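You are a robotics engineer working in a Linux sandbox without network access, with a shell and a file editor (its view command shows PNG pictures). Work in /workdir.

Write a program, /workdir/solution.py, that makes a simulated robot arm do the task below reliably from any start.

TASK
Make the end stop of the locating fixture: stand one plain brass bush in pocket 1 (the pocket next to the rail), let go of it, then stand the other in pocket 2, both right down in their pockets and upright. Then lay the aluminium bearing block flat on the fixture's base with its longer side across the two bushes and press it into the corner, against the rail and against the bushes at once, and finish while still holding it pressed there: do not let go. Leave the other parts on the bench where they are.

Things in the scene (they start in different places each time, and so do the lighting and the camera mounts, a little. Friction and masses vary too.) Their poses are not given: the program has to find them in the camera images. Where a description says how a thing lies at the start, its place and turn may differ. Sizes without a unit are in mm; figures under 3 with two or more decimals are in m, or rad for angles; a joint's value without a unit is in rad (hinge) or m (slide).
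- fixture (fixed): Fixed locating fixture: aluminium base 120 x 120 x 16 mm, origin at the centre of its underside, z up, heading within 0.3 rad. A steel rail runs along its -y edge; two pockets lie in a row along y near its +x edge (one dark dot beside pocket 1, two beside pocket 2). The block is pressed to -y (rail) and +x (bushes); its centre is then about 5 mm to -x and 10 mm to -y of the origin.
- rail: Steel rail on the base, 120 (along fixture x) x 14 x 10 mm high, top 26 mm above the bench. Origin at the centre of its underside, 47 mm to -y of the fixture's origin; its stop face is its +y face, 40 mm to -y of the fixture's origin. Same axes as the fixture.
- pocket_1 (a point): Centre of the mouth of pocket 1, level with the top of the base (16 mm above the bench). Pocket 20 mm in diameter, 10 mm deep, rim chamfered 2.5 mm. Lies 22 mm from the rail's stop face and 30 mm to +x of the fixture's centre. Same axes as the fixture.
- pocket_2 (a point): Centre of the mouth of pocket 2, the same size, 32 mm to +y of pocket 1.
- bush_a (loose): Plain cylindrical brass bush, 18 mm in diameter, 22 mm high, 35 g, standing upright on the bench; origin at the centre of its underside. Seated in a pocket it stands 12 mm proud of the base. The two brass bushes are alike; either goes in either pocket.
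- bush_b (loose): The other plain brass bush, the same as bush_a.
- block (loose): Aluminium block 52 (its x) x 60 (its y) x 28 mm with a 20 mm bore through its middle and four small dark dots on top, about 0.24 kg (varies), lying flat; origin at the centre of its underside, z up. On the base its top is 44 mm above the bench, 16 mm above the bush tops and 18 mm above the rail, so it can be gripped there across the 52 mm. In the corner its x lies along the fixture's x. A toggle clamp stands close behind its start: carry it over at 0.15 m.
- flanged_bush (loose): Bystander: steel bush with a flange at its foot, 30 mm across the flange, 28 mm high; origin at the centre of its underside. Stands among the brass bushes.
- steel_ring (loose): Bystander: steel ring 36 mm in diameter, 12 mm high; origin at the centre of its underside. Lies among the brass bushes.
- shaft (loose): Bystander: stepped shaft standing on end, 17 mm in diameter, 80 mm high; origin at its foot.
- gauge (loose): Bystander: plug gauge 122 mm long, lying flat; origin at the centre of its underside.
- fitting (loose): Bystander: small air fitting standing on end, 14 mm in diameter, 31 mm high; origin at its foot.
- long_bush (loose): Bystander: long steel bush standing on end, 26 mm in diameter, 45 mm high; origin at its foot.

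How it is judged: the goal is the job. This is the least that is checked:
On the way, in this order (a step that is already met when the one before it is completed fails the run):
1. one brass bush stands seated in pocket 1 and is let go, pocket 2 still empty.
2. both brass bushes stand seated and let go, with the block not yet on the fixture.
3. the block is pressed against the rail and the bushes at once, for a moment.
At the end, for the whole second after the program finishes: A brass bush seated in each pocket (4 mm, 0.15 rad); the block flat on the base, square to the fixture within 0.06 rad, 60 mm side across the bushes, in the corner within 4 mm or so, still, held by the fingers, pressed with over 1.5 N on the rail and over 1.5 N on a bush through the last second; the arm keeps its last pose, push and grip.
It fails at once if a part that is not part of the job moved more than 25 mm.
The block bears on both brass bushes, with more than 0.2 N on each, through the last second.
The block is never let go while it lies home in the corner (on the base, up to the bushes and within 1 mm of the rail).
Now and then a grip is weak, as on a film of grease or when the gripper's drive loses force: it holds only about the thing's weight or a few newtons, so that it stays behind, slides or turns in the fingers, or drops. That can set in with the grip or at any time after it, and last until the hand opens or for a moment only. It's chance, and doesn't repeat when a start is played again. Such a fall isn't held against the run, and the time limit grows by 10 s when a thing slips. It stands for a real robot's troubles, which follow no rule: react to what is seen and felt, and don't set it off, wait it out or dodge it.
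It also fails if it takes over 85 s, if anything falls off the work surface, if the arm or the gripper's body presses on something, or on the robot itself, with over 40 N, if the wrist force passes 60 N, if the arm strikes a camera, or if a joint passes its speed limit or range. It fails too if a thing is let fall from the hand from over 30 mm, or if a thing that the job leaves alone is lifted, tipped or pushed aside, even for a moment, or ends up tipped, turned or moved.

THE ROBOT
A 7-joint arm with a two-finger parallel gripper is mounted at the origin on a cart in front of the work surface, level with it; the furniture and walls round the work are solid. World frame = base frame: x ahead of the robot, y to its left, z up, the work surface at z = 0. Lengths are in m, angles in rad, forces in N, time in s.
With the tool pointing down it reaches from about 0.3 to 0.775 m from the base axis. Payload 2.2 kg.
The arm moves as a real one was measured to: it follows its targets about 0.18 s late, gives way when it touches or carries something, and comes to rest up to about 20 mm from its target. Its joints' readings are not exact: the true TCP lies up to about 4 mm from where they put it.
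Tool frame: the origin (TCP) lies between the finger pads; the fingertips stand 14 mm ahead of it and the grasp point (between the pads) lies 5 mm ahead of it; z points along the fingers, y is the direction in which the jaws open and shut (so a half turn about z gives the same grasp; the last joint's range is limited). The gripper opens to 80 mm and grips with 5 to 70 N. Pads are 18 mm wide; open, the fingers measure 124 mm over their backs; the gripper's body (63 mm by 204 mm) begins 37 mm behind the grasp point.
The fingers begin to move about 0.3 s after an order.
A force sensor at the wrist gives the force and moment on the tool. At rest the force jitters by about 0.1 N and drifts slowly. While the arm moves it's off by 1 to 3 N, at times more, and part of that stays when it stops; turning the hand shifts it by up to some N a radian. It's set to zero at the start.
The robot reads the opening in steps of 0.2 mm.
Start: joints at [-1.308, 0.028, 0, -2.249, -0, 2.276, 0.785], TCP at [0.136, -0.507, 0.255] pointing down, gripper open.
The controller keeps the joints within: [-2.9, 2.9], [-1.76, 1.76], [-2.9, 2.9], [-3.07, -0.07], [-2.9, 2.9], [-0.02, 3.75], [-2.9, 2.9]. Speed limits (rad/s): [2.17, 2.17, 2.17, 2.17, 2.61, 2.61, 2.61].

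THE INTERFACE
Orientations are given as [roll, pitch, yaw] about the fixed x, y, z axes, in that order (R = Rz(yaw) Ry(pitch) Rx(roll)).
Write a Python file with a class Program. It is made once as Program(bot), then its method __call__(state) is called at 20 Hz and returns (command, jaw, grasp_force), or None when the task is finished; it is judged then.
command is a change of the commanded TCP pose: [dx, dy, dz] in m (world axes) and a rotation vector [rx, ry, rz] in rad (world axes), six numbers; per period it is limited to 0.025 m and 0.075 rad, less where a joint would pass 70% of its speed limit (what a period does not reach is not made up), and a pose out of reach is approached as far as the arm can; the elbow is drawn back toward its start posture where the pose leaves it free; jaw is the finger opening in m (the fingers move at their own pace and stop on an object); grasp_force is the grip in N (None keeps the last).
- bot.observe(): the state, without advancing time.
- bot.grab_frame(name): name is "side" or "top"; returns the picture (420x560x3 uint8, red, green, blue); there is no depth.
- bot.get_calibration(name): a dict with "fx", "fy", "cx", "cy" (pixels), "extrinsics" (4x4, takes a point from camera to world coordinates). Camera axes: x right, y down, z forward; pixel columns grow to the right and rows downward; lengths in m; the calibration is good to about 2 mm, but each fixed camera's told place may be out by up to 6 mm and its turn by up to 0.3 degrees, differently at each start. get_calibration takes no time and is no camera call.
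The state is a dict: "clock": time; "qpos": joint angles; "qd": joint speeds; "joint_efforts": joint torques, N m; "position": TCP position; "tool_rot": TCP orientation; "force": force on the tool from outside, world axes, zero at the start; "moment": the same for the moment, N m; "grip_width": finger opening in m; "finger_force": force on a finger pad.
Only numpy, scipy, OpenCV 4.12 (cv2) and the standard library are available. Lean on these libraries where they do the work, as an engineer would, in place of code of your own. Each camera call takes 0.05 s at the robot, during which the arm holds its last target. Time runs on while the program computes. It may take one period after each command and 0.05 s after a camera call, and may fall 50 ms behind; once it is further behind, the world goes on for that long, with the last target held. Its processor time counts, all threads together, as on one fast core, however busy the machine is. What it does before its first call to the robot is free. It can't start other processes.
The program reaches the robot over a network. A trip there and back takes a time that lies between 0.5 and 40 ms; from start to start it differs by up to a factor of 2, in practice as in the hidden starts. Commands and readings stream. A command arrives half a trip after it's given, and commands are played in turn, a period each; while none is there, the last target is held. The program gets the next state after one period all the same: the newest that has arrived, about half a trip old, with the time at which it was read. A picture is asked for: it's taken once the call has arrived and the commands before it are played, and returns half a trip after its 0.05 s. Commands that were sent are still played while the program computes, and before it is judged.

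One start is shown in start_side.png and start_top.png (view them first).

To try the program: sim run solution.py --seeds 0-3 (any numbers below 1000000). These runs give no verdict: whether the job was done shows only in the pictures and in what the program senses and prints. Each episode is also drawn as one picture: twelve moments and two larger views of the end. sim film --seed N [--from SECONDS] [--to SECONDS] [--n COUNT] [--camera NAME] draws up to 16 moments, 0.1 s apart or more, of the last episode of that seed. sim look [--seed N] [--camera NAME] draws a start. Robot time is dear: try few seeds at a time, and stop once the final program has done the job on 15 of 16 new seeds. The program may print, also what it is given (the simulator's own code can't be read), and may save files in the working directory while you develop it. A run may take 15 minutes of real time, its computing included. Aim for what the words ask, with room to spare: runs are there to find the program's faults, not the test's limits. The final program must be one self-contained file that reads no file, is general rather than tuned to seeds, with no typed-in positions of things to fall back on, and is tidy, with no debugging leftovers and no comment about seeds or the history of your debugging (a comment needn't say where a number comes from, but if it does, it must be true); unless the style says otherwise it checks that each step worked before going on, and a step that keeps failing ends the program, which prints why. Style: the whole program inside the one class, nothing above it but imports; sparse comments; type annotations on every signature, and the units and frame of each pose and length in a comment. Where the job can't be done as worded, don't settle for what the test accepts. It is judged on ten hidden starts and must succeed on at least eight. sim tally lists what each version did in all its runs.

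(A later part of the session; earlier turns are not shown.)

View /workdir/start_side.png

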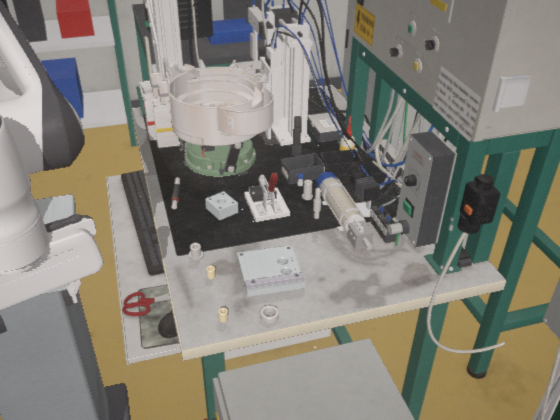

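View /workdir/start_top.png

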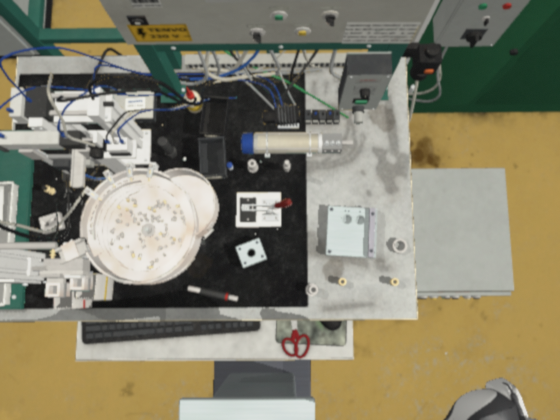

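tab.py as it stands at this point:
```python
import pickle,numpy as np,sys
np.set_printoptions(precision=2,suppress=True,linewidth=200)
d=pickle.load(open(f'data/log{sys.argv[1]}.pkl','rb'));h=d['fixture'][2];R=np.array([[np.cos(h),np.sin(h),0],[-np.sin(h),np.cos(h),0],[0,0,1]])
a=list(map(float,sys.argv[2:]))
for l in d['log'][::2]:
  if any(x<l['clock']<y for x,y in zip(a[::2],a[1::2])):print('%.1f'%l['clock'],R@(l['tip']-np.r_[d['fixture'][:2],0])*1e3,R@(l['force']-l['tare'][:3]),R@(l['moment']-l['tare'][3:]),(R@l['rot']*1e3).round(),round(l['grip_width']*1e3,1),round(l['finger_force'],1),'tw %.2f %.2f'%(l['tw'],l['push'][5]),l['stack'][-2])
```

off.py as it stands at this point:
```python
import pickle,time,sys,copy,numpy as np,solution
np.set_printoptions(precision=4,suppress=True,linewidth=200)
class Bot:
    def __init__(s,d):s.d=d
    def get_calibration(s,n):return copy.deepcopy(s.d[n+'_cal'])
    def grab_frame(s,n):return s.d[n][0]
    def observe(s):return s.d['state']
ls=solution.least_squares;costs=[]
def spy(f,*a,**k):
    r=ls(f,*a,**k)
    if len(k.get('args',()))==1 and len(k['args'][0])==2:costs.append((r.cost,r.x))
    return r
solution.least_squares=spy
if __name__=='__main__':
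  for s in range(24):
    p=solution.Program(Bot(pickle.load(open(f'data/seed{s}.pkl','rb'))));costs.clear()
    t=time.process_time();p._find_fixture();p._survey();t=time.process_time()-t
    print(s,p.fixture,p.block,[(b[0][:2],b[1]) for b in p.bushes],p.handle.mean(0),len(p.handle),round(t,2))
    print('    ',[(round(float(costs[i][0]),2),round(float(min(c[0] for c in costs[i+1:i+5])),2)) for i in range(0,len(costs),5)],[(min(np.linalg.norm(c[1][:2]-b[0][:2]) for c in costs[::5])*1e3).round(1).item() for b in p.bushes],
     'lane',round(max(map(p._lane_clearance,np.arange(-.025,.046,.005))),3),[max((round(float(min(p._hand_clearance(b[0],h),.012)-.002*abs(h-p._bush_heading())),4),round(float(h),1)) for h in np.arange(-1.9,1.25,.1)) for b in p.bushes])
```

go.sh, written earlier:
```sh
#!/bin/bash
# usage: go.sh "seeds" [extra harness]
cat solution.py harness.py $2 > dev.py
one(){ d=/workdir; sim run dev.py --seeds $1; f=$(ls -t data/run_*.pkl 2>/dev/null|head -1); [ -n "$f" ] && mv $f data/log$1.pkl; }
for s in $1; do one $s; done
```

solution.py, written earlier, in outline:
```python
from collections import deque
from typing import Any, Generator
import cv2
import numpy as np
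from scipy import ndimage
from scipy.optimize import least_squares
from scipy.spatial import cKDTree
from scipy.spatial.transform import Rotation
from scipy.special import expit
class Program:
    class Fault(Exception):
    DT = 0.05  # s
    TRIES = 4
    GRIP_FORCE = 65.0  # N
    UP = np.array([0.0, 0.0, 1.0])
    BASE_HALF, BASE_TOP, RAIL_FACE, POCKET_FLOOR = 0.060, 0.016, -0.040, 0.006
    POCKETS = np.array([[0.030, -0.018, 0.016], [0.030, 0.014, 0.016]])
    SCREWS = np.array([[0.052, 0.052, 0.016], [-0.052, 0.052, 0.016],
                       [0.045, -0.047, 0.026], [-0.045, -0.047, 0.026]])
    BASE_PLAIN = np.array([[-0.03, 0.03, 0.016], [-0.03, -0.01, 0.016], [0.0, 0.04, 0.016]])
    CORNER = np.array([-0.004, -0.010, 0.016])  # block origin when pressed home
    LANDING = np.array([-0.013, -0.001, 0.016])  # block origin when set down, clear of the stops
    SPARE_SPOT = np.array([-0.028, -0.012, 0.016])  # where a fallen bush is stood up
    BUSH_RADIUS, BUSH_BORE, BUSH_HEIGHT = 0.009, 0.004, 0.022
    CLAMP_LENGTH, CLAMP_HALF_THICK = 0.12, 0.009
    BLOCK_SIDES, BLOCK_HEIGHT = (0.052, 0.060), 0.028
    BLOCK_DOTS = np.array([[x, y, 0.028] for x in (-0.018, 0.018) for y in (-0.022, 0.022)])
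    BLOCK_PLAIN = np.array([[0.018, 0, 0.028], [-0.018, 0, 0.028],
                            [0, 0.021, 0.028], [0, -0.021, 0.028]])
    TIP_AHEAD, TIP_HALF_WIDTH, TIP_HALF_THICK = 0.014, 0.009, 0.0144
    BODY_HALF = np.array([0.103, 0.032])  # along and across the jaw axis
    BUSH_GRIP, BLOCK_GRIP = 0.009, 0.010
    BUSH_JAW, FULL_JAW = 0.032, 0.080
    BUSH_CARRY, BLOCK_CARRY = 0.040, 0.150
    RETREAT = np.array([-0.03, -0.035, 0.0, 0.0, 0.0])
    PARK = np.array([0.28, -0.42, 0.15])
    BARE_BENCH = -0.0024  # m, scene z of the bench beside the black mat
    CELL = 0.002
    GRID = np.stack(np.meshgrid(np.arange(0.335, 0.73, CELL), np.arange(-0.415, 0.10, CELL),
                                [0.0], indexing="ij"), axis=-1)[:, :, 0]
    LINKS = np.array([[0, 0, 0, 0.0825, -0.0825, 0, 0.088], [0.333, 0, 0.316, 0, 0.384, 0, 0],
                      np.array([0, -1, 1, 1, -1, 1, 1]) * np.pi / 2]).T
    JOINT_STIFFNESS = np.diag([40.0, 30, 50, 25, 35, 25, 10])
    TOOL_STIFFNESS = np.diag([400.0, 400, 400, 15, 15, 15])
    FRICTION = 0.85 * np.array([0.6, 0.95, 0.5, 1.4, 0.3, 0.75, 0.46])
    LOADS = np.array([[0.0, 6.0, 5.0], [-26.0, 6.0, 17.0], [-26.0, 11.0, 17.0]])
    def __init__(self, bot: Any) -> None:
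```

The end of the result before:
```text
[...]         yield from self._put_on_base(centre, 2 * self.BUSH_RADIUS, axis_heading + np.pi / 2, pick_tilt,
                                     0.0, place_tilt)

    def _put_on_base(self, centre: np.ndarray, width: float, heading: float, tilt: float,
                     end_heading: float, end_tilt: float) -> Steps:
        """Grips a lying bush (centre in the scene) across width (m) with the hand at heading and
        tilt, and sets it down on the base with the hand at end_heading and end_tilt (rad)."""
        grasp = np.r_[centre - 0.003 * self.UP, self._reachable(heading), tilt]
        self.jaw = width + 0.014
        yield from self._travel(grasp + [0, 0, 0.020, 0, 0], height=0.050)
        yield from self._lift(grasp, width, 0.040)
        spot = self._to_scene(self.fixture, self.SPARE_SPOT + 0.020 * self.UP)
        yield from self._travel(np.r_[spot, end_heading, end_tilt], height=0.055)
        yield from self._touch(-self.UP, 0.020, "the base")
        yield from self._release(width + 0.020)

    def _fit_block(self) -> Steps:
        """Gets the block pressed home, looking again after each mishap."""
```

```bash
cd /workdir && sim run solution.py --seeds 100-103
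```

```text
seed 100: ran (49.52 s, 0.37 s of it while the program computed)
  peaks (forces smoothed over 0.04 s; joint_speed as a share of its limit): {'wrist_N': 29.98, 'joint_speed': 0.48}
  printed:
    Done: holding the block with 26 N toward the bushes and 10 N toward the rail.
seed 101: ran (54.38 s, 0.38 s of it while the program computed)
  peaks (forces smoothed over 0.04 s; joint_speed as a share of its limit): {'wrist_N': 30.81, 'joint_speed': 0.45}
  printed:
    The grip is weak: putting the part back.
    Done: holding the block with 26 N toward the bushes and 11 N toward the rail.
seed 102: ran (52.99 s, 0.39 s of it while the program computed)
  peaks (forces smoothed over 0.04 s; joint_speed as a share of its limit): {'wrist_N': 30.9, 'joint_speed': 0.49}
  printed:
    The grip is weak: putting the part back.
    Done: holding the block with 25 N toward the bushes and 10 N toward the rail.
seed 103: ran (10.05 s, 0.17 s of it while the program computed)
  peaks (forces smoothed over 0.04 s; joint_speed as a share of its limit): {'wrist_N': 7.34, 'joint_speed': 0.34}
  printed:
    Stopped: the rail is not felt where it should be.
seed 100 drawn, picture: /workdir/pics/film_57_100.png
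seed 101 drawn, picture: /workdir/pics/film_57_101.png
seed 102 drawn, picture: /workdir/pics/film_57_102.png
seed 103 drawn, picture: /workdir/pics/film_57_103.png
4 run
```

View /workdir/pics/film_57_103.png

View /workdir/pics/film_57_100.png

```bash
cd /workdir && ./go.sh 103; python3 tab.py 103 3 10
```

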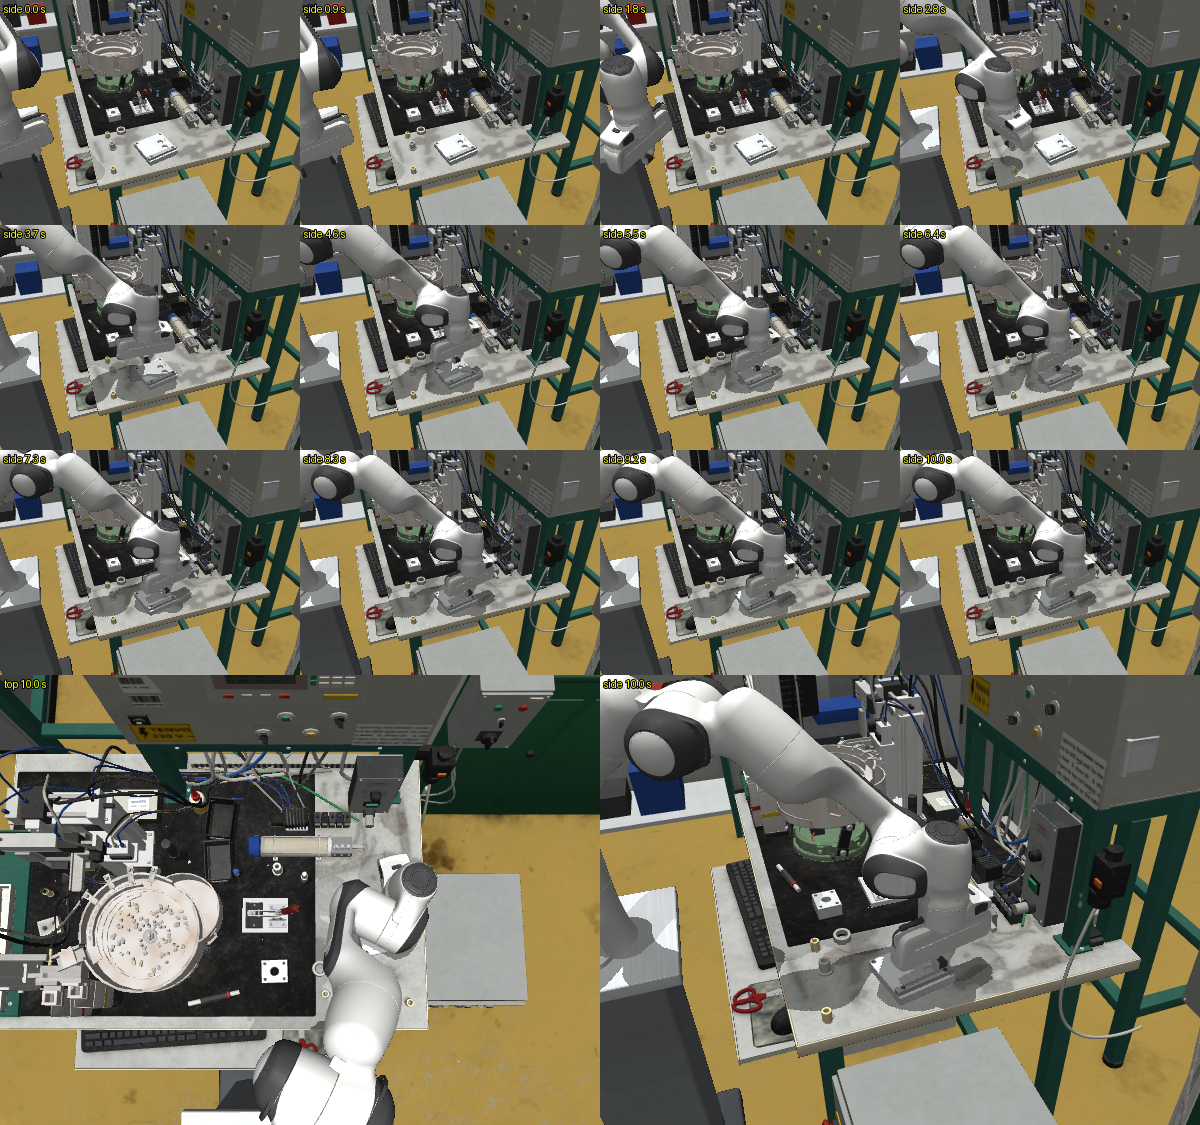

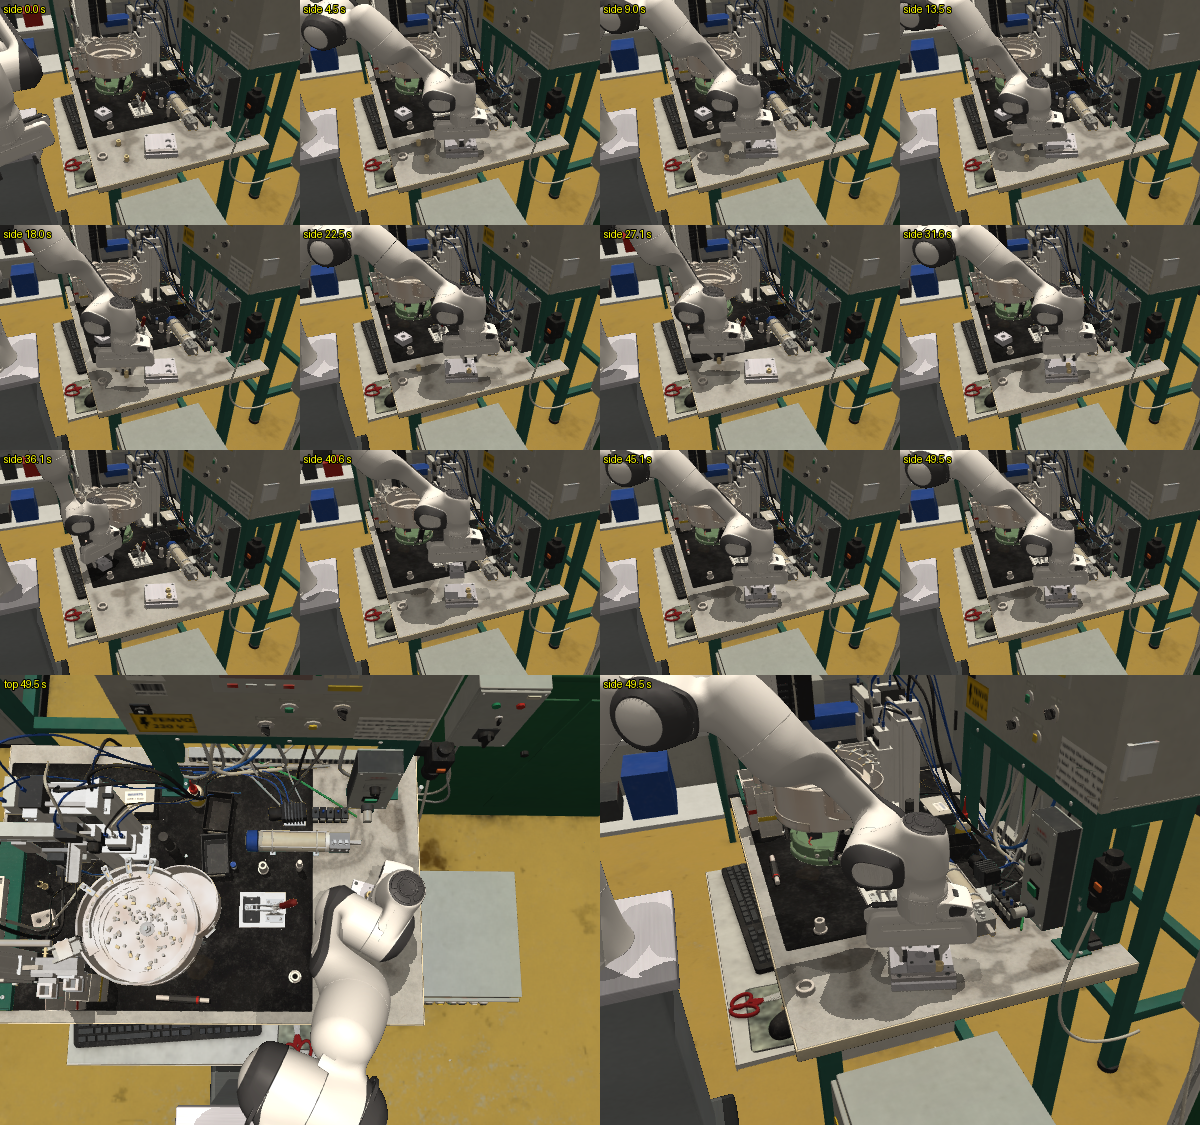

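```text
seed 103: ran (10.08 s, 0.21 s of it while the program computed)
  peaks (forces smoothed over 0.04 s; joint_speed as a share of its limit): {'wrist_N': 7.35, 'joint_speed': 0.34}
  printed:
    Stopped: the rail is not felt where it should be.
seed 103 drawn, picture: /workdir/pics/film_58_103.png
1 run
3.0 [-158.99  -43.68  126.51] [-1.4   3.08 -0.11] [0.09 0.1  0.03] [  10.   -3. -317.] 0.5 0.0 tw -0.48 0.00 _move
3.1 [-139.5  -39.3  119.2] [-1.97  3.14 -1.01] [0.09 0.11 0.07] [  11.   -2. -302.] 0.5 0.0 tw -0.41 0.00 _move
3.2 [-120.63  -35.29  112.16] [-2.52  2.07  0.01] [0.06 0.14 0.04] [  11.   -2. -285.] 0.5 0.0 tw -0.30 0.00 _move
3.3 [-102.34  -31.57  105.51] [-2.8   2.21 -1.39] [0.06 0.15 0.06] [  12.   -4. -265.] 0.5 0.0 tw -0.23 0.00 _move
3.4 [-85.42 -28.02  99.33] [-2.37  1.94  0.34] [0.05 0.14 0.06] [  14.   -2. -243.] 0.5 0.0 tw -0.17 0.00 _move
3.5 [-69.84 -24.91  93.57] [-2.65  2.28  0.86] [0.04 0.14 0.08] [  15.   -1. -220.] 0.5 0.0 tw -0.12 0.00 _move
3.6 [-55.78 -22.12  88.15] [-2.39  1.72  0.79] [0.03 0.13 0.07] [  16.   -1. -196.] 0.5 0.0 tw -0.08 0.00 _move
3.7 [-43.17 -19.57  83.21] [-2.58  1.75 -1.37] [0.01 0.15 0.08] [  17.   -1. -171.] 0.5 0.0 tw -0.05 0.00 _move
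3.8 [-31.88 -17.21  78.89] [-3.57  2.09 -0.55] [0.01 0.14 0.1 ] [  18.   -1. -145.] 0.5 0.0 tw 0.00 0.00 _move
3.9 [-21.96 -15.06  75.24] [-2.82  1.33 -0.1 ] [-0.    0.16  0.1 ] [  20.   -2. -120.] 0.5 0.0 tw 0.04 0.00 _move
4.0 [-13.54 -13.3   72.27] [-3.66  1.47 -1.21] [0.   0.16 0.09] [ 21.  -4. -96.] 0.5 0.0 tw 0.05 0.00 _move
4.1 [ -7.05 -12.46  69.79] [-2.9   1.7   0.42] [0.   0.14 0.11] [ 21.  -4. -73.] 0.5 0.0 tw 0.07 0.00 _move
4.2 [ -2.34 -12.42  67.76] [-3.25  1.7   0.56] [0.01 0.16 0.1 ] [ 18.  -3. -52.] 0.5 0.0 tw 0.08 0.00 _move
4.3 [  0.91 -12.92  66.18] [-3.62  1.67 -0.22] [0.01 0.16 0.11] [ 14.  -2. -33.] 0.5 0.0 tw 0.09 0.00 _move
4.4 [  2.85 -13.69  65.07] [-3.31  1.69  0.09] [0.01 0.16 0.11] [  8.   1. -17.] 0.5 0.0 tw 0.09 0.00 _move
4.5 [  3.5  -14.43  64.15] [-3.24  1.37 -0.18] [0.02 0.16 0.11] [ 3.  4. -6.] 0.5 0.0 tw 0.08 0.00 _move
4.6 [  3.27 -15.51  62.08] [-3.24  1.77  0.35] [0.01 0.17 0.1 ] [-5.  7. -4.] 0.5 0.0 tw 0.07 0.00 _move
4.7 [  2.95 -15.86  57.24] [-3.48  0.96  0.23] [0.03 0.17 0.1 ] [-11.   9.  -3.] 0.5 0.0 tw 0.06 0.00 _move
4.8 [  2.75 -15.02  49.11] [-3.14  1.42  0.48] [0.04 0.13 0.08] [-12.  10.  -4.] 0.5 0.0 tw 0.07 0.00 _move
4.9 [  2.5  -14.16  39.04] [-4.29  1.07 -0.82] [0.03 0.16 0.09] [-11.  10.  -6.] 0.5 0.0 tw 0.06 0.00 _move
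5.0 [  2.37 -13.72  29.73] [-4.23  1.35 -0.48] [0.02 0.18 0.1 ] [-10.  10.  -9.] 0.5 0.0 tw 0.06 0.00 _wait
5.1 [  2.71 -13.65  23.8 ] [-3.76  1.1  -0.94] [0.02 0.18 0.08] [ -8.   9. -12.] 0.5 0.0 tw 0.06 0.00 _wait
5.2 [  3.75 -13.75  22.06] [-3.17  1.84 -0.68] [0.03 0.16 0.1 ] [-2.  5. -2.] 0.5 0.0 tw 0.07 0.00 _wait
5.3 [  4.98 -14.61  22.93] [-0.39  0.02  0.8 ] [-0.01 -0.01  0.  ] [ 4. -2.  7.] 0.5 0.0 tw -0.00 0.00 _feel
5.4 [  5.23 -16.01  23.71] [-0.25  0.12  0.71] [-0.02  0.    0.01] [ 6. -6.  6.] 0.5 0.0 tw 0.01 0.00 _feel
5.5 [  3.98 -17.43  22.9 ] [-0.52 -0.37  0.31] [-0.05  0.06 -0.  ] [ 0. -1.  5.] 0.5 0.0 tw -0.01 0.00 _feel
5.6 [  4.13 -16.75  21.5 ] [-0.38 -0.52  0.17] [-0.03  0.03 -0.01] [-5.  5.  6.] 0.5 0.0 tw -0.02 0.00 _feel
5.7 [  5.75 -14.47  19.87] [-0.36  0.63  0.56] [ 0.01 -0.01  0.  ] [-6.  6.  7.] 0.5 0.0 tw -0.00 0.00 _feel
5.8 [  6.91 -12.78  18.01] [-0.18  0.02  0.42] [ 0.03 -0.02  0.01] [-5.  4.  4.] 0.5 0.0 tw 0.01 0.00 _feel
5.9 [  6.62 -12.7   15.99] [-0.2   0.43  0.67] [ 0.01 -0.01 -0.  ] [-4.  3. -1.] 0.5 0.0 tw -0.00 0.00 _feel
6.0 [  6.6  -13.32  15.65] [-0.67  3.81  8.65] [ 0.95  0.11 -0.09] [-4.  1. -6.] 0.5 4.7 tw -0.02 0.00 _feel
6.1 [  6.61 -13.31  15.97] [-1.27  2.3   5.16] [ 0.5   0.25 -0.03] [-3.  0. -9.] 0.5 2.0 tw -0.01 0.00 _move
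6.2 [  6.74 -13.32  16.09] [-3.08  2.73  5.55] [ 0.58  0.66 -0.03] [-2. -0. -5.] 0.5 2.5 tw -0.03 0.00 _move
6.3 [  6.73 -13.5   16.51] [-0.26 -0.03  0.16] [0.   0.02 0.01] [ 2. -2.  4.] 0.5 0.0 tw 0.01 0.00 _move
6.4 [  7.01 -14.71  17.6 ] [-0.23  0.07  0.28] [-0.01  0.01  0.01] [ 7. -5.  5.] 0.5 0.0 tw 0.01 0.00 _move
6.5 [  7.37 -16.37  18.96] [-0.48 -0.15  0.59] [-0.03  0.05 -0.  ] [ 7. -5.  1.] 0.5 0.0 tw -0.01 0.00 _move
6.6 [  8.84 -17.01  20.35] [-1.27 -0.69  0.11] [-0.05  0.09  0.01] [ 4. -2.  1.] 0.5 0.0 tw -0.02 0.00 _move
6.7 [ 13.84 -16.26  22.36] [-0.59 -0.31  0.48] [-0.02  0.08 -0.  ] [2. 1. 5.] 0.5 0.0 tw -0.02 0.00 _move
6.8 [ 22.25 -15.47  24.14] [-1.21 -0.16  0.42] [-0.01  0.04 -0.  ] [2. 2. 9.] 0.5 0.0 tw -0.02 0.00 _move
6.9 [ 31.67 -15.42  24.82] [ 0.19 -0.3   0.08] [-0.02 -0.   -0.01] [ 3.  1. 12.] 0.5 0.0 tw -0.00 0.00 _move
7.0 [ 39.4  -16.05  24.1 ] [ 0.51 -0.41  0.68] [-0.02 -0.04 -0.01] [ 3.  0. 13.] 0.5 0.0 tw -0.01 0.00 _wait
7.1 [ 43.83 -17.25  22.37] [-0.22  0.32  1.08] [ 0.01 -0.02  0.01] [ 3. -0. 12.] 0.5 0.0 tw 0.02 0.00 _wait
7.2 [ 45.06 -18.52  20.24] [ 0.12 -0.16  0.22] [-0.03 -0.01 -0.01] [ 1. -0.  9.] 0.5 0.0 tw -0.01 0.00 _wait
7.3 [ 44.34 -19.3   18.72] [-0.08  0.04  0.03] [0.02 0.03 0.01] [1. 2. 5.] 0.5 0.0 tw 0.01 0.00 _feel
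7.4 [ 43.94 -20.17  18.8 ] [-0.22  0.55  0.05] [0.03 0.02 0.  ] [0. 2. 2.] 0.5 0.0 tw 0.02 0.00 _feel
7.5 [ 44.31 -22.    20.21] [-0.28  0.25  0.42] [0.03 0.01 0.  ] [-1.  1. -0.] 0.5 0.0 tw 0.01 0.00 _feel
7.6 [ 44.58 -24.15  21.87] [-0.29  0.02  0.32] [0.03 0.02 0.  ] [-2.  0. -4.] 0.5 0.0 tw -0.01 0.00 _feel
7.7 [ 44.59 -26.23  22.75] [-0.4   0.15 -0.03] [ 0.01  0.03 -0.01] [-2.  1. -6.] 0.5 0.0 tw -0.01 0.00 _feel
7.8 [ 44.48 -28.2   22.55] [-0.42  0.18  0.28] [0.02 0.04 0.02] [-2.  1. -5.] 0.5 0.0 tw -0.00 0.00 _feel
7.9 [ 44.42 -30.11  21.64] [-0.34  0.32  0.35] [0.01 0.02 0.  ] [-1.  1. -4.] 0.5 0.0 tw 0.01 0.00 _feel
8.0 [ 44.47 -32.03  20.69] [-0.4  -0.14  0.19] [-0.01  0.02 -0.  ] [-1.  1. -3.] 0.5 0.0 tw -0.01 0.00 _feel
8.1 [ 44.61 -34.02  20.22] [-0.68 -0.17  0.07] [ 0.01  0.03 -0.  ] [-1.  1. -2.] 0.5 0.0 tw -0.03 0.00 _feel
8.2 [ 44.78 -36.07  20.33] [-0.55 -0.11  0.3 ] [0.01 0.03 0.  ] [-1.  1. -2.] 0.5 0.0 tw -0.02 0.00 _feel
8.3 [ 44.91 -38.11  20.8 ] [-0.58 -0.02  0.08] [0.01 0.04 0.01] [-1.  1. -2.] 0.5 0.0 tw -0.02 0.00 _feel
8.4 [ 45.   -40.11  21.27] [-0.33 -0.29  0.34] [0.02 0.04 0.01] [-1.  1. -1.] 0.5 0.0 tw -0.03 0.00 _feel
8.5 [ 45.03 -42.04  21.48] [-0.21  0.25  0.49] [ 0.01  0.02 -0.  ] [-1.  1. -1.] 0.5 0.0 tw -0.01 0.00 _feel
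8.6 [ 45.04 -43.94  21.38] [-0.62  0.22  0.01] [0.01 0.04 0.01] [-1.  1. -1.] 0.5 0.0 tw -0.01 0.00 _feel
8.7 [ 45.05 -45.82  21.1 ] [-0.65  0.12  0.18] [0.   0.04 0.01] [-1.  1. -1.] 0.5 0.0 tw 0.00 0.00 _feel
```

```bash
cd /workdir && cat > v12.py <<'EOF'
import pickle,numpy as np,solution,copy,cv2,sys
np.set_printoptions(precision=4,suppress=True,linewidth=200)
d=pickle.load(open(f'data/log{sys.argv[1]}.pkl','rb'))
class Bot:
    k=0
    def get_calibration(s,n):return copy.deepcopy(d['cal'][n])
    def grab_frame(s,n):return [im for t,m,im in d['frames'] if m==n][s.k]
    def observe(s):return d['log'][0]
b=Bot();p=solution.Program(b);p._find_fixture();print(p.fixture,p.offset,d['offset'])
o=[]
for c in('top','side'):
    px=p._project(c,p._to_scene(p.fixture,np.vstack([p.SCREWS,p.POCKETS])));m=px.mean(0).astype(int)-60
    im=cv2.resize(b.grab_frame(c)[m[1]:m[1]+120,m[0]:m[0]+120],None,fx=6,fy=6,interpolation=cv2.INTER_CUBIC)[...,::-1].copy()
    for q in px:cv2.circle(im,tuple(((q-m+.5)*6).astype(int).tolist()),3,(0,0,255),-1)
    o.append(im)
cv2.imwrite('/tmp/a.png',np.hstack(o))
EOF
python3 v12.py 103; python3 - <<'EOF'
import pickle,numpy as np,glob,copy,sys
sys.path.insert(0,'/workdir')
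import solution
np.set_printoptions(precision=1,suppress=True,linewidth=200)
from off import Bot
np.set_printoptions(precision=1,suppress=True,linewidth=200)
for s in range(24):
    p=solution.Program(Bot(pickle.load(open(f'data/seed{s}.pkl','rb'))));p._find_fixture();print(s,p.offset[:2]*1e3,end='; ')
print()
for f in sorted(glob.glob('data/log*.pkl')):
    d=pickle.load(open(f,'rb'))
    print(f,d['offset']*1e3)
EOF
```

View /tmp/a.png

```text
[ 0.5706 -0.2944  0.2158] [-0.0033  0.0006  0.    ] [-0.0033  0.0006 -0.0004]
0 [-3.2 -0.3]; 1 [ 3.1 -6.9]; 2 [-0.6  3.6]; 3 [ 0.6 -0.3]; 4 [ 1.8 -2.8]; 5 [0.2 2. ]; 6 [1.9 4. ]; 7 [-2.9  1.2]; 8 [ 0.6 -3.3]; 9 [-6.1  0.3]; 10 [-0.3  3.2]; 11 [4.8 3.6]; 12 [-2.9 -0.8]; 13 [-3.2 -0.1]; 14 [-1.  -5.4]; 15 [-1.  -2.1]; 16 [2.1 0.7]; 17 [ 0.2 -4.4]; 18 [-1.3  1.2]; 19 [-1.3 -3.5]; 20 [0.9 0.6]; 21 [-6.4 -6.2]; 22 [-0.1  2.5]; 23 [-2.3  1.4]; 
data/log0.pkl [-2.5 -1.7 -0.6]
data/log1.pkl [ 6.6 -6.8 -0.4]
data/log10.pkl [ 3.6  0.  -0.4]
data/log103.pkl [-3.3  0.6 -0.4]
data/log11.pkl [ 9.2  3.2 -0.6]
data/log13.pkl [-1.1  0.2 -0.5]
data/log16.pkl [ 5.5  8.2 -0.4]
data/log2.pkl [-4.5 -3.1 -0.4]
data/log21.pkl [-3.9 -7.1 -0.4]
data/log22.pkl [ 3.2  0.6 -0.5]
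data/log24.pkl [ 8.2 -5.6 -0.5]
data/log25.pkl [ 8.5  7.  -0.5]
data/log26.pkl [ 7.6 -5.7 -0.3]
data/log3.pkl [ 2.5  7.8 -0.5]
data/log8.pkl [ 2.2  1.7 -0.5]
data/log9.pkl [-4.6 -1.6 -0.3]
```

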